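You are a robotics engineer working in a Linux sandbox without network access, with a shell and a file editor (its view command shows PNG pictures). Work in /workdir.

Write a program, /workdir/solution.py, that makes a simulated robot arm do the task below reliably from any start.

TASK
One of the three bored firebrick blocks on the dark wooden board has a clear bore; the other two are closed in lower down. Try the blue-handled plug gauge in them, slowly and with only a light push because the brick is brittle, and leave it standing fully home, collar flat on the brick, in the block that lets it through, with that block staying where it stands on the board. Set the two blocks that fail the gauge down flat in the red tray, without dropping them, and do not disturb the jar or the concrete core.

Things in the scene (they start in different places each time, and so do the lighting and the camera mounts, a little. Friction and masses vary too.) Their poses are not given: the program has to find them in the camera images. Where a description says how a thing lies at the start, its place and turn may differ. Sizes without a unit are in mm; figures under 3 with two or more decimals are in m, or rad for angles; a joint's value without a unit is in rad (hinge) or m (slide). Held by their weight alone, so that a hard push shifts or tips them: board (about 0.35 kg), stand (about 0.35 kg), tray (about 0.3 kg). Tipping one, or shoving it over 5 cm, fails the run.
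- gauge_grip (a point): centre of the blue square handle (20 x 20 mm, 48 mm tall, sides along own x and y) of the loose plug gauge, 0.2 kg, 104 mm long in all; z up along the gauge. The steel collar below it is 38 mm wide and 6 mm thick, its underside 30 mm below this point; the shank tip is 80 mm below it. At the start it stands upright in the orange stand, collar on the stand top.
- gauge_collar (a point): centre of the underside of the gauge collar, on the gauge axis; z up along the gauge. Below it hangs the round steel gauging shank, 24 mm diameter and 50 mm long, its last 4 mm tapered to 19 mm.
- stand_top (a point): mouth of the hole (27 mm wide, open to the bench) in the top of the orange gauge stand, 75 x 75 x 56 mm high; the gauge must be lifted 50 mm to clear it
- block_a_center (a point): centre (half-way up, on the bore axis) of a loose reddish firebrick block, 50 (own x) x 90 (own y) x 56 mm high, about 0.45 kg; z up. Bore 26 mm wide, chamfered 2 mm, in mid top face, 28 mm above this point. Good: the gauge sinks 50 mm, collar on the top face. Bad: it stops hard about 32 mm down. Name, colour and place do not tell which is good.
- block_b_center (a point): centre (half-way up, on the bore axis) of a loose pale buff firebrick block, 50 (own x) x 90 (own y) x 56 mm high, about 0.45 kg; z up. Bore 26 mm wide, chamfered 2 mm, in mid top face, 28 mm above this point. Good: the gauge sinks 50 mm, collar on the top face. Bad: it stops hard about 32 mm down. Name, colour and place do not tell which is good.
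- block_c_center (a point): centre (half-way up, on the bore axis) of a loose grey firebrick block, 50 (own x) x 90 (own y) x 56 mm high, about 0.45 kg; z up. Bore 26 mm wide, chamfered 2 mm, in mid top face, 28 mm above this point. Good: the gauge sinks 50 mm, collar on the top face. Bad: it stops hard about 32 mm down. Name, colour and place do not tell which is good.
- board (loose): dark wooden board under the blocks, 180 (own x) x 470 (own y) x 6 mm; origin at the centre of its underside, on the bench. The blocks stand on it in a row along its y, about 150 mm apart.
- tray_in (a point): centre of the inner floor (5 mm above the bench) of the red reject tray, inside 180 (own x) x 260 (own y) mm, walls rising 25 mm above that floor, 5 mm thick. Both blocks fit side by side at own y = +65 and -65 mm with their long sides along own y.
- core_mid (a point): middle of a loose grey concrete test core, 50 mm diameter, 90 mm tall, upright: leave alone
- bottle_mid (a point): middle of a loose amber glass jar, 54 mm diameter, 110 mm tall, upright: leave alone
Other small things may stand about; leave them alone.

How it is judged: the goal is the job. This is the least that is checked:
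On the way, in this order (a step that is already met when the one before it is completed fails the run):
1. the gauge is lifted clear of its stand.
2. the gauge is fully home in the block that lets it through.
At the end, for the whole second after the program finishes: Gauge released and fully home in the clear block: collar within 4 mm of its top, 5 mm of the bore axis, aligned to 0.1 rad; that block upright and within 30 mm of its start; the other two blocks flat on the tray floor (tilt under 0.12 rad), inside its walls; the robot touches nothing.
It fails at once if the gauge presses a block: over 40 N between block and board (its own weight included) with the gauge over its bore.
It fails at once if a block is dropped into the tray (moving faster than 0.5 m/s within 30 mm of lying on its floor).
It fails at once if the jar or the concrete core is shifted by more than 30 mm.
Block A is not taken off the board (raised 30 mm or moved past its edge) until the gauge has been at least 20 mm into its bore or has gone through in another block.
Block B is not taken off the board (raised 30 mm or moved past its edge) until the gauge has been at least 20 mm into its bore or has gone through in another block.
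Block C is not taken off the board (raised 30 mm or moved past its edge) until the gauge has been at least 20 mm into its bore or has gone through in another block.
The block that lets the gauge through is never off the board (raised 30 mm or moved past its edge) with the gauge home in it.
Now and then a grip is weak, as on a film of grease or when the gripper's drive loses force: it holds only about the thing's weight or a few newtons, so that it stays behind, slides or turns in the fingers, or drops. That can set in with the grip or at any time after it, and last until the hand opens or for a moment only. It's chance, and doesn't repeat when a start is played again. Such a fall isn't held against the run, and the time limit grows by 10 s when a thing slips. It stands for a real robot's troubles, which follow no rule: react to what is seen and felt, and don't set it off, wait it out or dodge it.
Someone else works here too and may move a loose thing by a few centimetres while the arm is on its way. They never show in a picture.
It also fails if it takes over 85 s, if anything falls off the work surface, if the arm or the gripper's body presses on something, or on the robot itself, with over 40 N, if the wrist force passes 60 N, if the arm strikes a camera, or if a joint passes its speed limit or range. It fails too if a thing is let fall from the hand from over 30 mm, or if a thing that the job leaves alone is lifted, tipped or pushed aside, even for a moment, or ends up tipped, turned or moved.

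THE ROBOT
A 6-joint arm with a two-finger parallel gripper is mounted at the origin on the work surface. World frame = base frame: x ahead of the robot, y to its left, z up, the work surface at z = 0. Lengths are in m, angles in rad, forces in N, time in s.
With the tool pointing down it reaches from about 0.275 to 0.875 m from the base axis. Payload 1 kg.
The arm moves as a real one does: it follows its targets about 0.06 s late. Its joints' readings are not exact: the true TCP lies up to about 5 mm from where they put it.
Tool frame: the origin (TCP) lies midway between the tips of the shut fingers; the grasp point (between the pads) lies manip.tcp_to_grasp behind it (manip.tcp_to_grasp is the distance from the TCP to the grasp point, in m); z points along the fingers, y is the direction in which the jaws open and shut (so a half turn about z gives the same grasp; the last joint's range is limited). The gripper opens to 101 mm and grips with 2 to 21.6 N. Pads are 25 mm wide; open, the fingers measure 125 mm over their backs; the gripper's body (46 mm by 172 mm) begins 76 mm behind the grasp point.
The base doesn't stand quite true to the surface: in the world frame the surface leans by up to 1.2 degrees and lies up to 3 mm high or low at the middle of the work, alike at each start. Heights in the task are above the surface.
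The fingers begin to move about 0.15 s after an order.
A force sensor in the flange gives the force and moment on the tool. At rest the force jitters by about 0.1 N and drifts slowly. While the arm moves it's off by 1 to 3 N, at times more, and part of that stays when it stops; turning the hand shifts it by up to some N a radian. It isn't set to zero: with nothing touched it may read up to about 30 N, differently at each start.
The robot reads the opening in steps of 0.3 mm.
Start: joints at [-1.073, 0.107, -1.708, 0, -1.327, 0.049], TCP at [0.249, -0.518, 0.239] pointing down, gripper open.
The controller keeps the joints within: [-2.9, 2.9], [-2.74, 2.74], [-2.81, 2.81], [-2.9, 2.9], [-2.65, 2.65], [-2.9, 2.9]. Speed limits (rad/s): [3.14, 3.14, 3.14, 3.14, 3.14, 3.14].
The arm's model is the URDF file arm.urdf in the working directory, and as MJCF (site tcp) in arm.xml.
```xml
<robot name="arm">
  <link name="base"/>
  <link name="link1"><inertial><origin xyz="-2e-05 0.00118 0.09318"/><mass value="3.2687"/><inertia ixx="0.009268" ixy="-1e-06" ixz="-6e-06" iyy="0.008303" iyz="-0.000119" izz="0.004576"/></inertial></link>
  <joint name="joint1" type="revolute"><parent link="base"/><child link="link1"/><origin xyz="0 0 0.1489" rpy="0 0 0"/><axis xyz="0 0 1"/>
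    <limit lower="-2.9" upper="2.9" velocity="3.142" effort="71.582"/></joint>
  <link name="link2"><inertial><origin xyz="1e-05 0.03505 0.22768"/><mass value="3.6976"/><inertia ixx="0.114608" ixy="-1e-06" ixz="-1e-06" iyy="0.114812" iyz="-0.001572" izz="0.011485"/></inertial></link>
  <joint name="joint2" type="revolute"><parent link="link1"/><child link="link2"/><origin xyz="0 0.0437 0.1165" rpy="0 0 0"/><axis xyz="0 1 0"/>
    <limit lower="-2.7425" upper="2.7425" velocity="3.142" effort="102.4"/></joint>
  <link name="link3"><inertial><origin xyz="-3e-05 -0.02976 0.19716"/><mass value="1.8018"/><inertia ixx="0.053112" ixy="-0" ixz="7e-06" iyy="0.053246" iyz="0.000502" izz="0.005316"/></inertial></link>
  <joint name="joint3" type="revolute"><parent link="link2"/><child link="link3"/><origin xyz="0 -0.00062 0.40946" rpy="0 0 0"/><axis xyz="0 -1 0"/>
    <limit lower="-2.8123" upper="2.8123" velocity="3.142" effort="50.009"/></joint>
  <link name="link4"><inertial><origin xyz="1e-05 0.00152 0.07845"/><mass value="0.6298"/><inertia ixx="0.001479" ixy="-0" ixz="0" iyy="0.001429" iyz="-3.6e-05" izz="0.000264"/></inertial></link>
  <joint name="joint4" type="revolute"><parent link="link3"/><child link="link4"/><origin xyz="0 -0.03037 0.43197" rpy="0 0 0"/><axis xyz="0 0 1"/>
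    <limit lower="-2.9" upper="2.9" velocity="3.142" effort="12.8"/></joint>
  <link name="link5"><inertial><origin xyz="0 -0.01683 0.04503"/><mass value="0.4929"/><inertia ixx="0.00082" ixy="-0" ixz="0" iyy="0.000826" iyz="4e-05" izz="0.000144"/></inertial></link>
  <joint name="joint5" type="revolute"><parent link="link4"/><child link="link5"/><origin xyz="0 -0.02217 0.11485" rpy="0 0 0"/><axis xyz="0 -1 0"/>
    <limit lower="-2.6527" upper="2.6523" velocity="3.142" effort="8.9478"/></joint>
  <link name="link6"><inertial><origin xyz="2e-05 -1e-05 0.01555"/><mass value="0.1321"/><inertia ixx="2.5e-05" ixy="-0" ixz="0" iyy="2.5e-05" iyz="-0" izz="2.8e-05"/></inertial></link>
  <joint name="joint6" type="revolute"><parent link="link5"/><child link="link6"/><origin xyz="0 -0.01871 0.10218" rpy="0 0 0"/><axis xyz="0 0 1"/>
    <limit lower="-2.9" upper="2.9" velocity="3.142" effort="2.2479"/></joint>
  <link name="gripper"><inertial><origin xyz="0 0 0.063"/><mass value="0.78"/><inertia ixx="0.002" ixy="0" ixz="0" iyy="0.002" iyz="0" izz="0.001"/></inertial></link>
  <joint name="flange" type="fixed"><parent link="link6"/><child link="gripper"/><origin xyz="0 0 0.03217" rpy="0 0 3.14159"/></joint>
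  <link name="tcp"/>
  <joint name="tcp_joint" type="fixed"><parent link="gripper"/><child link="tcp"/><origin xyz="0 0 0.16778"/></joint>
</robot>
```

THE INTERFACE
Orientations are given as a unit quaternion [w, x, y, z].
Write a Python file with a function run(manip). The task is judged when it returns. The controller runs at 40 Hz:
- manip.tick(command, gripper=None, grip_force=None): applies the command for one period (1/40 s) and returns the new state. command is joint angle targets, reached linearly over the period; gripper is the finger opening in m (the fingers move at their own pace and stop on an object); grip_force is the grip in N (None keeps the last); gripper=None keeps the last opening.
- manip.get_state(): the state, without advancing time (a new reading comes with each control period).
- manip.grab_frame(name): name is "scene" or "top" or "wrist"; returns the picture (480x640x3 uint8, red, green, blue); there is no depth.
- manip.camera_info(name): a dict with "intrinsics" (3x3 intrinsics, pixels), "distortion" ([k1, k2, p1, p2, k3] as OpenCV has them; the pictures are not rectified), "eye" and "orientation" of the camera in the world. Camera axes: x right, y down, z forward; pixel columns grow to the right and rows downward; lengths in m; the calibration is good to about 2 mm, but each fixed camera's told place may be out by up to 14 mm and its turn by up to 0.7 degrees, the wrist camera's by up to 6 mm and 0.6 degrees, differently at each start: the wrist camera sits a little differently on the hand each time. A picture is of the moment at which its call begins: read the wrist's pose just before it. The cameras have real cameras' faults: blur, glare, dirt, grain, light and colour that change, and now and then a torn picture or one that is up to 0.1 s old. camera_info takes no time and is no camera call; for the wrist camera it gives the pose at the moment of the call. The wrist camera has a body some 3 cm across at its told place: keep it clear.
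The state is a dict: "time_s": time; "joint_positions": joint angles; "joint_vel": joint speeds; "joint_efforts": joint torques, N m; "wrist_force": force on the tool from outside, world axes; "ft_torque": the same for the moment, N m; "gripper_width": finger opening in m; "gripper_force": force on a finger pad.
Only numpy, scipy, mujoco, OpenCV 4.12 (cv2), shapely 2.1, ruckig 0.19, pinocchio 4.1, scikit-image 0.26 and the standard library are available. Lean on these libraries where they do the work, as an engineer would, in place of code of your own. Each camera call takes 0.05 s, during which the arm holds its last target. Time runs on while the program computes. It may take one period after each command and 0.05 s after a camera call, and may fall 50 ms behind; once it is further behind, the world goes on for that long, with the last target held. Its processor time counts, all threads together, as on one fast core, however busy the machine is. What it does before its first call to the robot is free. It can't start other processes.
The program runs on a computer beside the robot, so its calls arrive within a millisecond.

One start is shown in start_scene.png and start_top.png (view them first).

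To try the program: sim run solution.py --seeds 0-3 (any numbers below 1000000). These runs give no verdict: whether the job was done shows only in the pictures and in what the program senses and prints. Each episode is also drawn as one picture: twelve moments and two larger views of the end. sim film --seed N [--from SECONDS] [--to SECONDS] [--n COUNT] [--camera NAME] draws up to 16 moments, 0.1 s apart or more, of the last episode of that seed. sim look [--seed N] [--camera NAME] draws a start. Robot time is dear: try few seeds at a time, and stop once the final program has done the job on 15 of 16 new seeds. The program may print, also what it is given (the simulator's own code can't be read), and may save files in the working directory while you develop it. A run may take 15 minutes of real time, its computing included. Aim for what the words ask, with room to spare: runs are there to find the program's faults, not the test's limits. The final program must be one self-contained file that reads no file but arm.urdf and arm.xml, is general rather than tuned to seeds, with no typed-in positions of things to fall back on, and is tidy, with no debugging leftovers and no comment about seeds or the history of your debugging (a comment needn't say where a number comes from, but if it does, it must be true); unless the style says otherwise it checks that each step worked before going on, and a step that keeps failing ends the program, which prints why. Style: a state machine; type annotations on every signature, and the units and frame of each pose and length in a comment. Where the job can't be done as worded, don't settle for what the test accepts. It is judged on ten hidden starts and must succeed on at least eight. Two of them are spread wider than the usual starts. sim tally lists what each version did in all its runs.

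View /workdir/start_scene.png

View /workdir/start_top.png

```bash
cd /workdir; ls -la; cat arm.xml; sim --help; nproc; python3 --version
```

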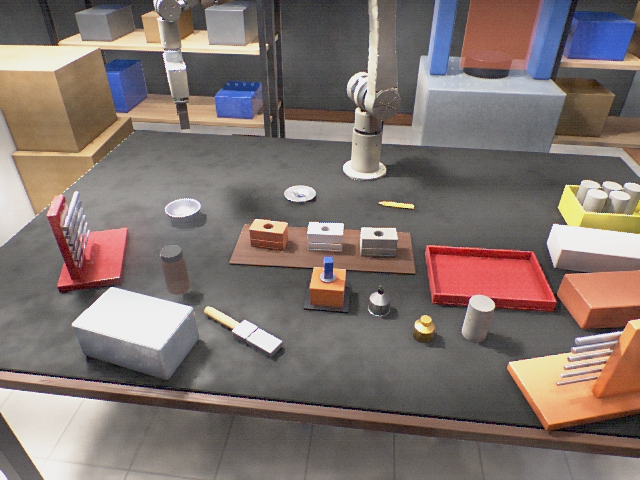

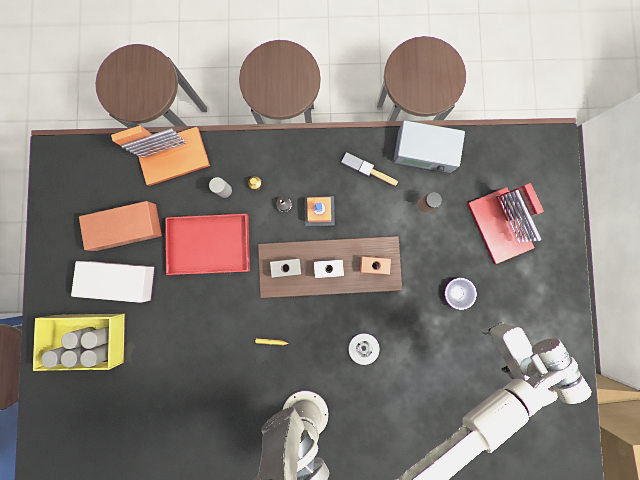

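```text
total 920
drwxr-xr-x  3 agent agent   4096 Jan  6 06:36 .
drwxr-xr-x 23 root  root    4096 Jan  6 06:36 ..
-rw-r--r--  1 agent agent   3043 Jan  1  1970 arm.urdf
-rw-r--r--  1 agent agent   2086 Jan  1  1970 arm.xml
drwxr-xr-x  2 agent agent   4096 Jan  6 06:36 pics
-rw-r--r--  1 agent agent 505801 Jan  1  1970 start_scene.png
-rw-r--r--  1 agent agent 413552 Jan  1  1970 start_top.png
<mujoco model="arm">
  <compiler angle="radian" eulerseq="XYZ"/>
  <worldbody>
    <body name="link1" pos="0 0 0.1489" euler="0 0 0">
      <joint name="joint1" axis="0 0 1" range="-2.9 2.9" armature="0.785"/>
      <inertial pos="-2e-05 0.00118 0.09318" mass="3.2687" fullinertia="0.009268 0.008303 0.004576 -1e-06 -6e-06 -0.000119"/>
      <body name="link2" pos="0 0.0437 0.1165" euler="0 0 0">
        <joint name="joint2" axis="0 1 0" range="-2.7425 2.7425" armature="1.31"/>
        <inertial pos="1e-05 0.03505 0.22768" mass="3.6976" fullinertia="0.114608 0.114812 0.011485 -1e-06 -1e-06 -0.001572"/>
        <body name="link3" pos="0 -0.00062 0.40946" euler="0 0 0">
          <joint name="joint3" axis="0 -1 0" range="-2.8123 2.8123" armature="0.429"/>
          <inertial pos="-3e-05 -0.02976 0.19716" mass="1.8018" fullinertia="0.053112 0.053246 0.005316 -0 7e-06 0.000502"/>
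          <body name="link4" pos="0 -0.03037 0.43197" euler="0 0 0">
            <joint name="joint4" axis="0 0 1" range="-2.9 2.9" armature="0.0767"/>
            <inertial pos="1e-05 0.00152 0.07845" mass="0.6298" fullinertia="0.001479 0.001429 0.000264 -0 0 -3.6e-05"/>
            <body name="link5" pos="0 -0.02217 0.11485" euler="0 0 0">
              <joint name="joint5" axis="0 -1 0" range="-2.6527 2.6523" armature="0.0409"/>
              <inertial pos="0 -0.01683 0.04503" mass="0.4929" fullinertia="0.00082 0.000826 0.000144 -0 0 4e-05"/>
              <body name="link6" pos="0 -0.01871 0.10218" euler="0 0 0">
                <joint name="joint6" axis="0 0 1" range="-2.9 2.9" armature="0.00457"/>
                <inertial pos="2e-05 -1e-05 0.01555" mass="0.1321" fullinertia="2.5e-05 2.5e-05 2.8e-05 -0 0 -0"/>
                <body name="gripper" pos="0 0 0.03217" euler="0 0 3.14159">
                  <inertial pos="0 0 0.063" mass="0.78" diaginertia="0.002 0.002 0.001"/>
                  <site name="tcp" pos="0 0 0.16778"/>
                </body>
              </body>
            </body>
          </body>
        </body>
      </body>
    </body>
  </worldbody>
</mujoco>usage: sim [-h] {run,look,film,tally} ...

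positional arguments:
  {run,look,film,tally}

options:
  -h, --help            show this help message and exit
4
Python 3.13.15
```

```bash
cd /workdir; sim run --help; sim look --help; sim film --help; for s in 1 2 3 4 5 6; do sim look --seed $s --camera top; done; ls pics
```

```text
usage: sim run [-h] [--seeds SEEDS] [--film] program

positional arguments:
  program

options:
  -h, --help     show this help message and exit
  --seeds SEEDS
  --film
usage: sim look [-h] [--seed SEED] [--camera CAMERA]

options:
  -h, --help       show this help message and exit
  --seed SEED
  --camera CAMERA
usage: sim film [-h] [--seed SEED] [--from START] [--to STOP] [--n N]
                [--camera CAMERA]

options:
  -h, --help       show this help message and exit
  --seed SEED
  --from START
  --to STOP
  --n N
  --camera CAMERA
picture: /workdir/pics/look_1.png
picture: /workdir/pics/look_2.png
picture: /workdir/pics/look_3.png
picture: /workdir/pics/look_4.png
picture: /workdir/pics/look_5.png
picture: /workdir/pics/look_6.png
look_1.png
look_2.png
look_3.png
look_4.png
look_5.png
look_6.png
```

```bash
cd /workdir; for s in 7 8 9 10 11 12; do sim look --seed $s --camera top; done; python3 -c "
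import cv2,numpy as np
im=[cv2.imread(f'pics/look_{i}.png') for i in range(1,13)]
print(im[0].shape)
for k in range(2):
  a=im[6*k:6*k+6]
  cv2.imwrite(f'pics/m{k}.png',np.vstack([np.hstack(a[:3]),np.hstack(a[3:])]))
"
```

View /workdir/pics/m0.png

View /workdir/pics/m1.png

```text
picture: /workdir/pics/look_7.png
picture: /workdir/pics/look_8.png
picture: /workdir/pics/look_9.png
picture: /workdir/pics/look_10.png
picture: /workdir/pics/look_11.png
picture: /workdir/pics/look_12.png
(480, 640, 3)
```

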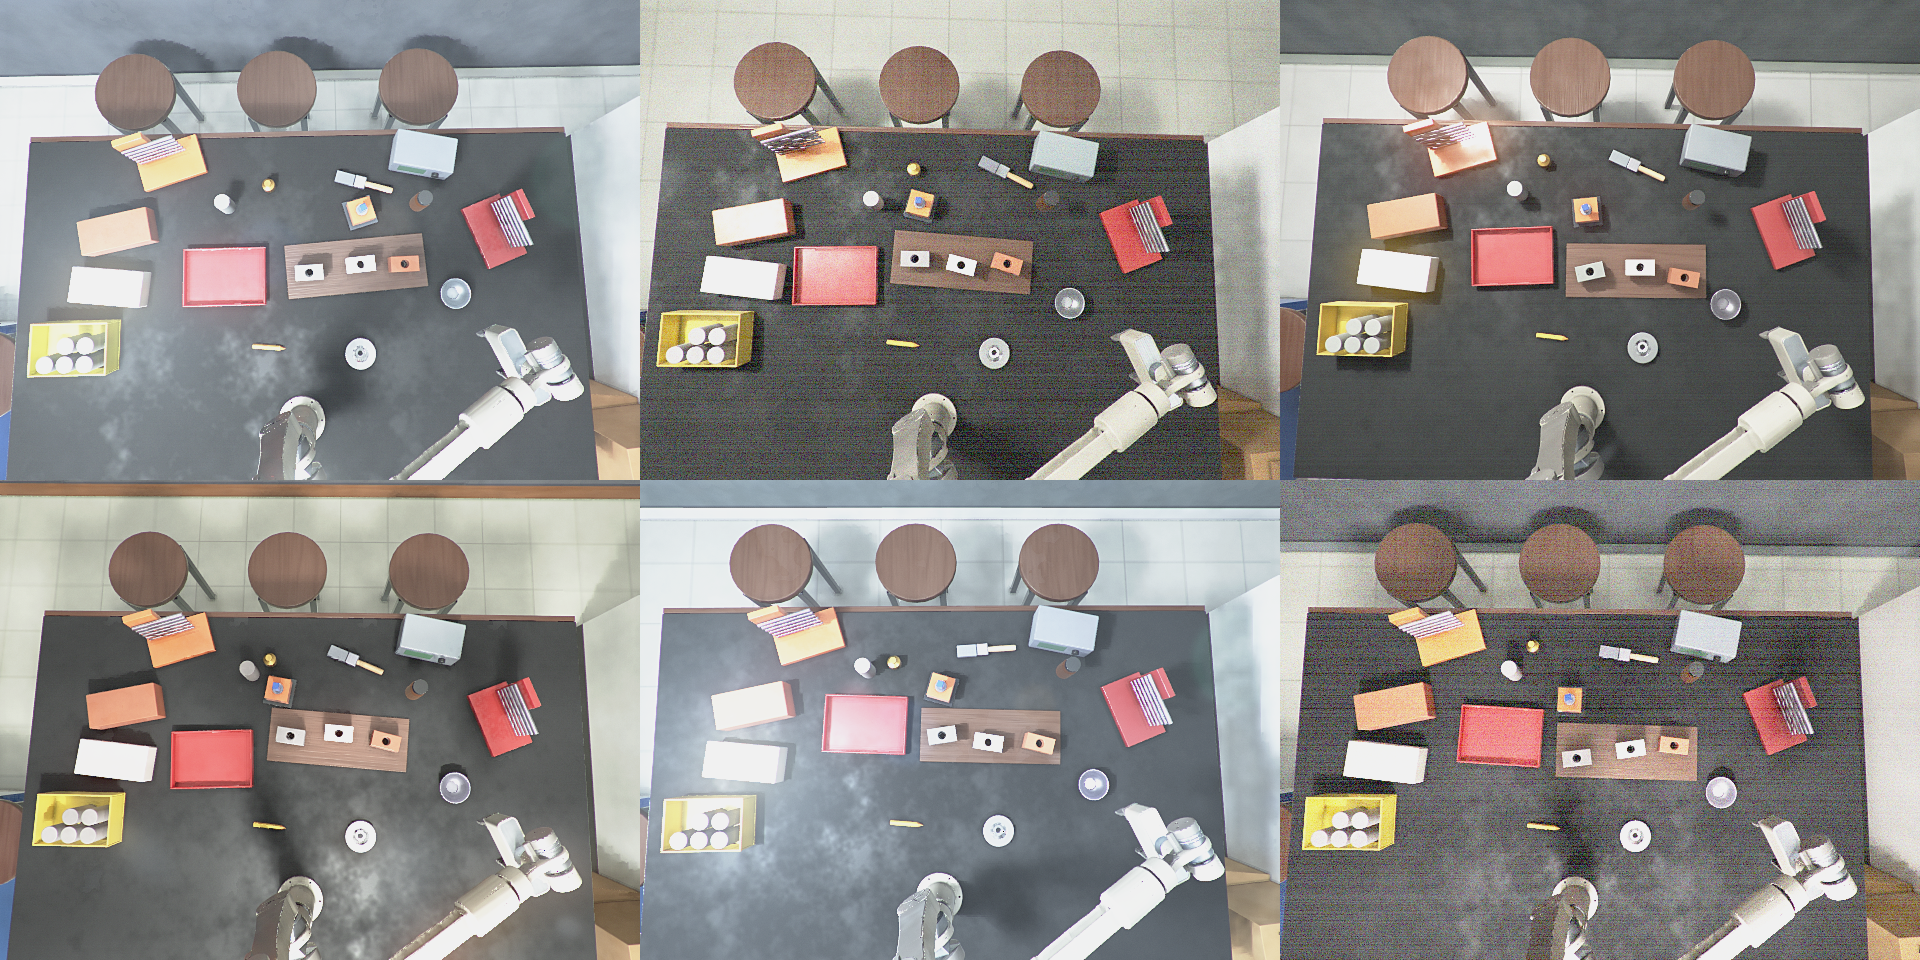

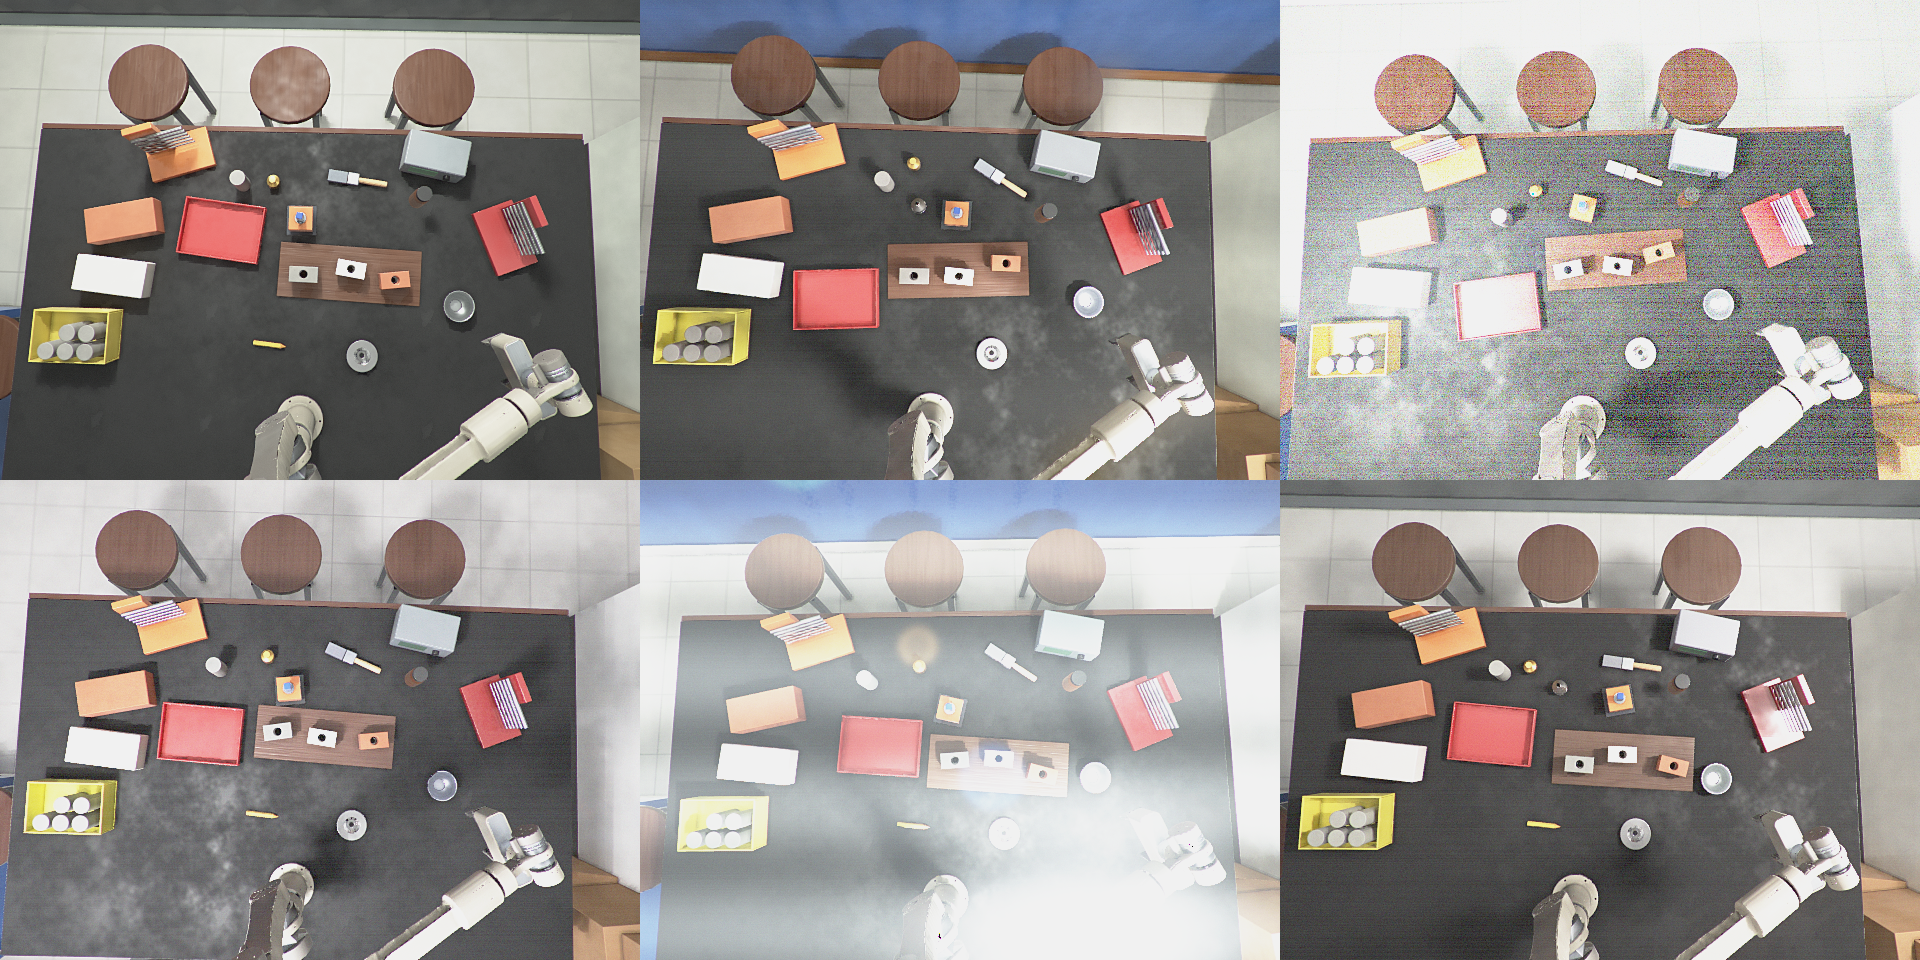

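```bash
cd /workdir; mkdir -p dev data; cat > dev/e0.py <<'E'
import numpy as np, cv2, time
def run(manip):
    print([a for a in dir(manip) if not a.startswith('_')], manip.tcp_to_grasp)
    print(manip.get_state())
    for n in ('top','scene','wrist'):
        print(n, manip.camera_info(n))
    cv2.imwrite('data/w0.png', manip.grab_frame('wrist')[:,:,::-1])
E
sim run dev/e0.py --seeds 1; python3 -c "
import mujoco,numpy as np
m=mujoco.MjModel.from_xml_path('arm.xml');d=mujoco.MjData(m);d.qpos[:]=[-1.073, 0.107, -1.708, 0, -1.327, 0.049];mujoco.mj_forward(m,d);print(d.site_xpos,d.site_xmat.reshape(3,3))"
```

View /workdir/data/w0.png

```text
seed 1: ran (1.35 s)
  peaks (forces smoothed over 0.04 s; joint_speed as a share of its limit): {'wrist_N': 0.17, 'joint_speed': 0.0}
  printed:
    ['IKError', 'camera_info', 'get_state', 'grab_frame', 'tcp_to_grasp', 'tick'] 0.0115
    {'time_s': 0.0, 'joint_positions': array([-1.07299602,  0.10683791, -1.70780786,  0.00262586, -1.32773103,
            0.04901473]), 'joint_vel': array([ 1.16050675e-04, -4.09392266e-04,  6.16171422e-05,  4.03547747e-04,
           -3.56164789e-04,  2.85614616e-04]), 'joint_efforts': array([-1.17074430e-01, -1.71944195e+01,  1.47219153e+01, -6.34665853e-01,
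            1.43582652e-02,  3.89729137e-02]), 'wrist_force': array([ 1.00696667, -7.01065428, -3.10347318]), 'ft_torque': array([0.02445546, 0.0088167 , 0.00154025]), 'gripper_force': 0.0, 'gripper_width': 0.10074}
    top {'intrinsics': array([[366.18,   0.  , 321.49],
           [  0.  , 366.23, 235.12],
           [  0.  ,   0.  ,   1.  ]]), 'distortion': array([-0.03299,  0.0374 ,  0.00034, -0.00014, -0.01302]), 'eye': array([ 0.45222075, -0.0762842 ,  1.2318238 ]), 'orientation': array([ 0.04434592, -0.69868284,  0.71329986, -0.03284883])}
    scene {'intrinsics': array([[463.70666667,   0.        , 321.42      ],
           [  0.        , 463.87333333, 239.59333333],
           [  0.        ,   0.        ,   1.        ]]), 'distortion': array([ 8.700e-03, -5.664e-02, -3.500e-04,  8.000e-05,  3.764e-02]), 'eye': array([ 1.44875303, -0.0168986 ,  0.72126565]), 'orientation': array([-0.31059972,  0.60943903,  0.65644563, -0.31810536])}
    wrist {'intrinsics': array([[386.78,   0.  , 323.41],
           [  0.  , 386.3 , 243.35],
           [  0.  ,   0.  ,   1.  ]]), 'distortion': array([-0.05493,  0.06503,  0.00039,  0.0004 , -0.02088]), 'eye': array([ 0.30138112, -0.57134917,  0.38620983]), 'orientation': array([-0.0291083 , -0.22044997,  0.96582755,  0.1331603 ])}
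1 run
[[ 0.24942456 -0.51796558  0.23817614]] [[ 4.33883726e-01 -9.00968853e-01 -1.94504024e-04]
 [-9.00968782e-01 -4.33883770e-01  3.57909588e-04]
 [-4.06857530e-04  1.99509076e-05 -9.99999917e-01]]
```

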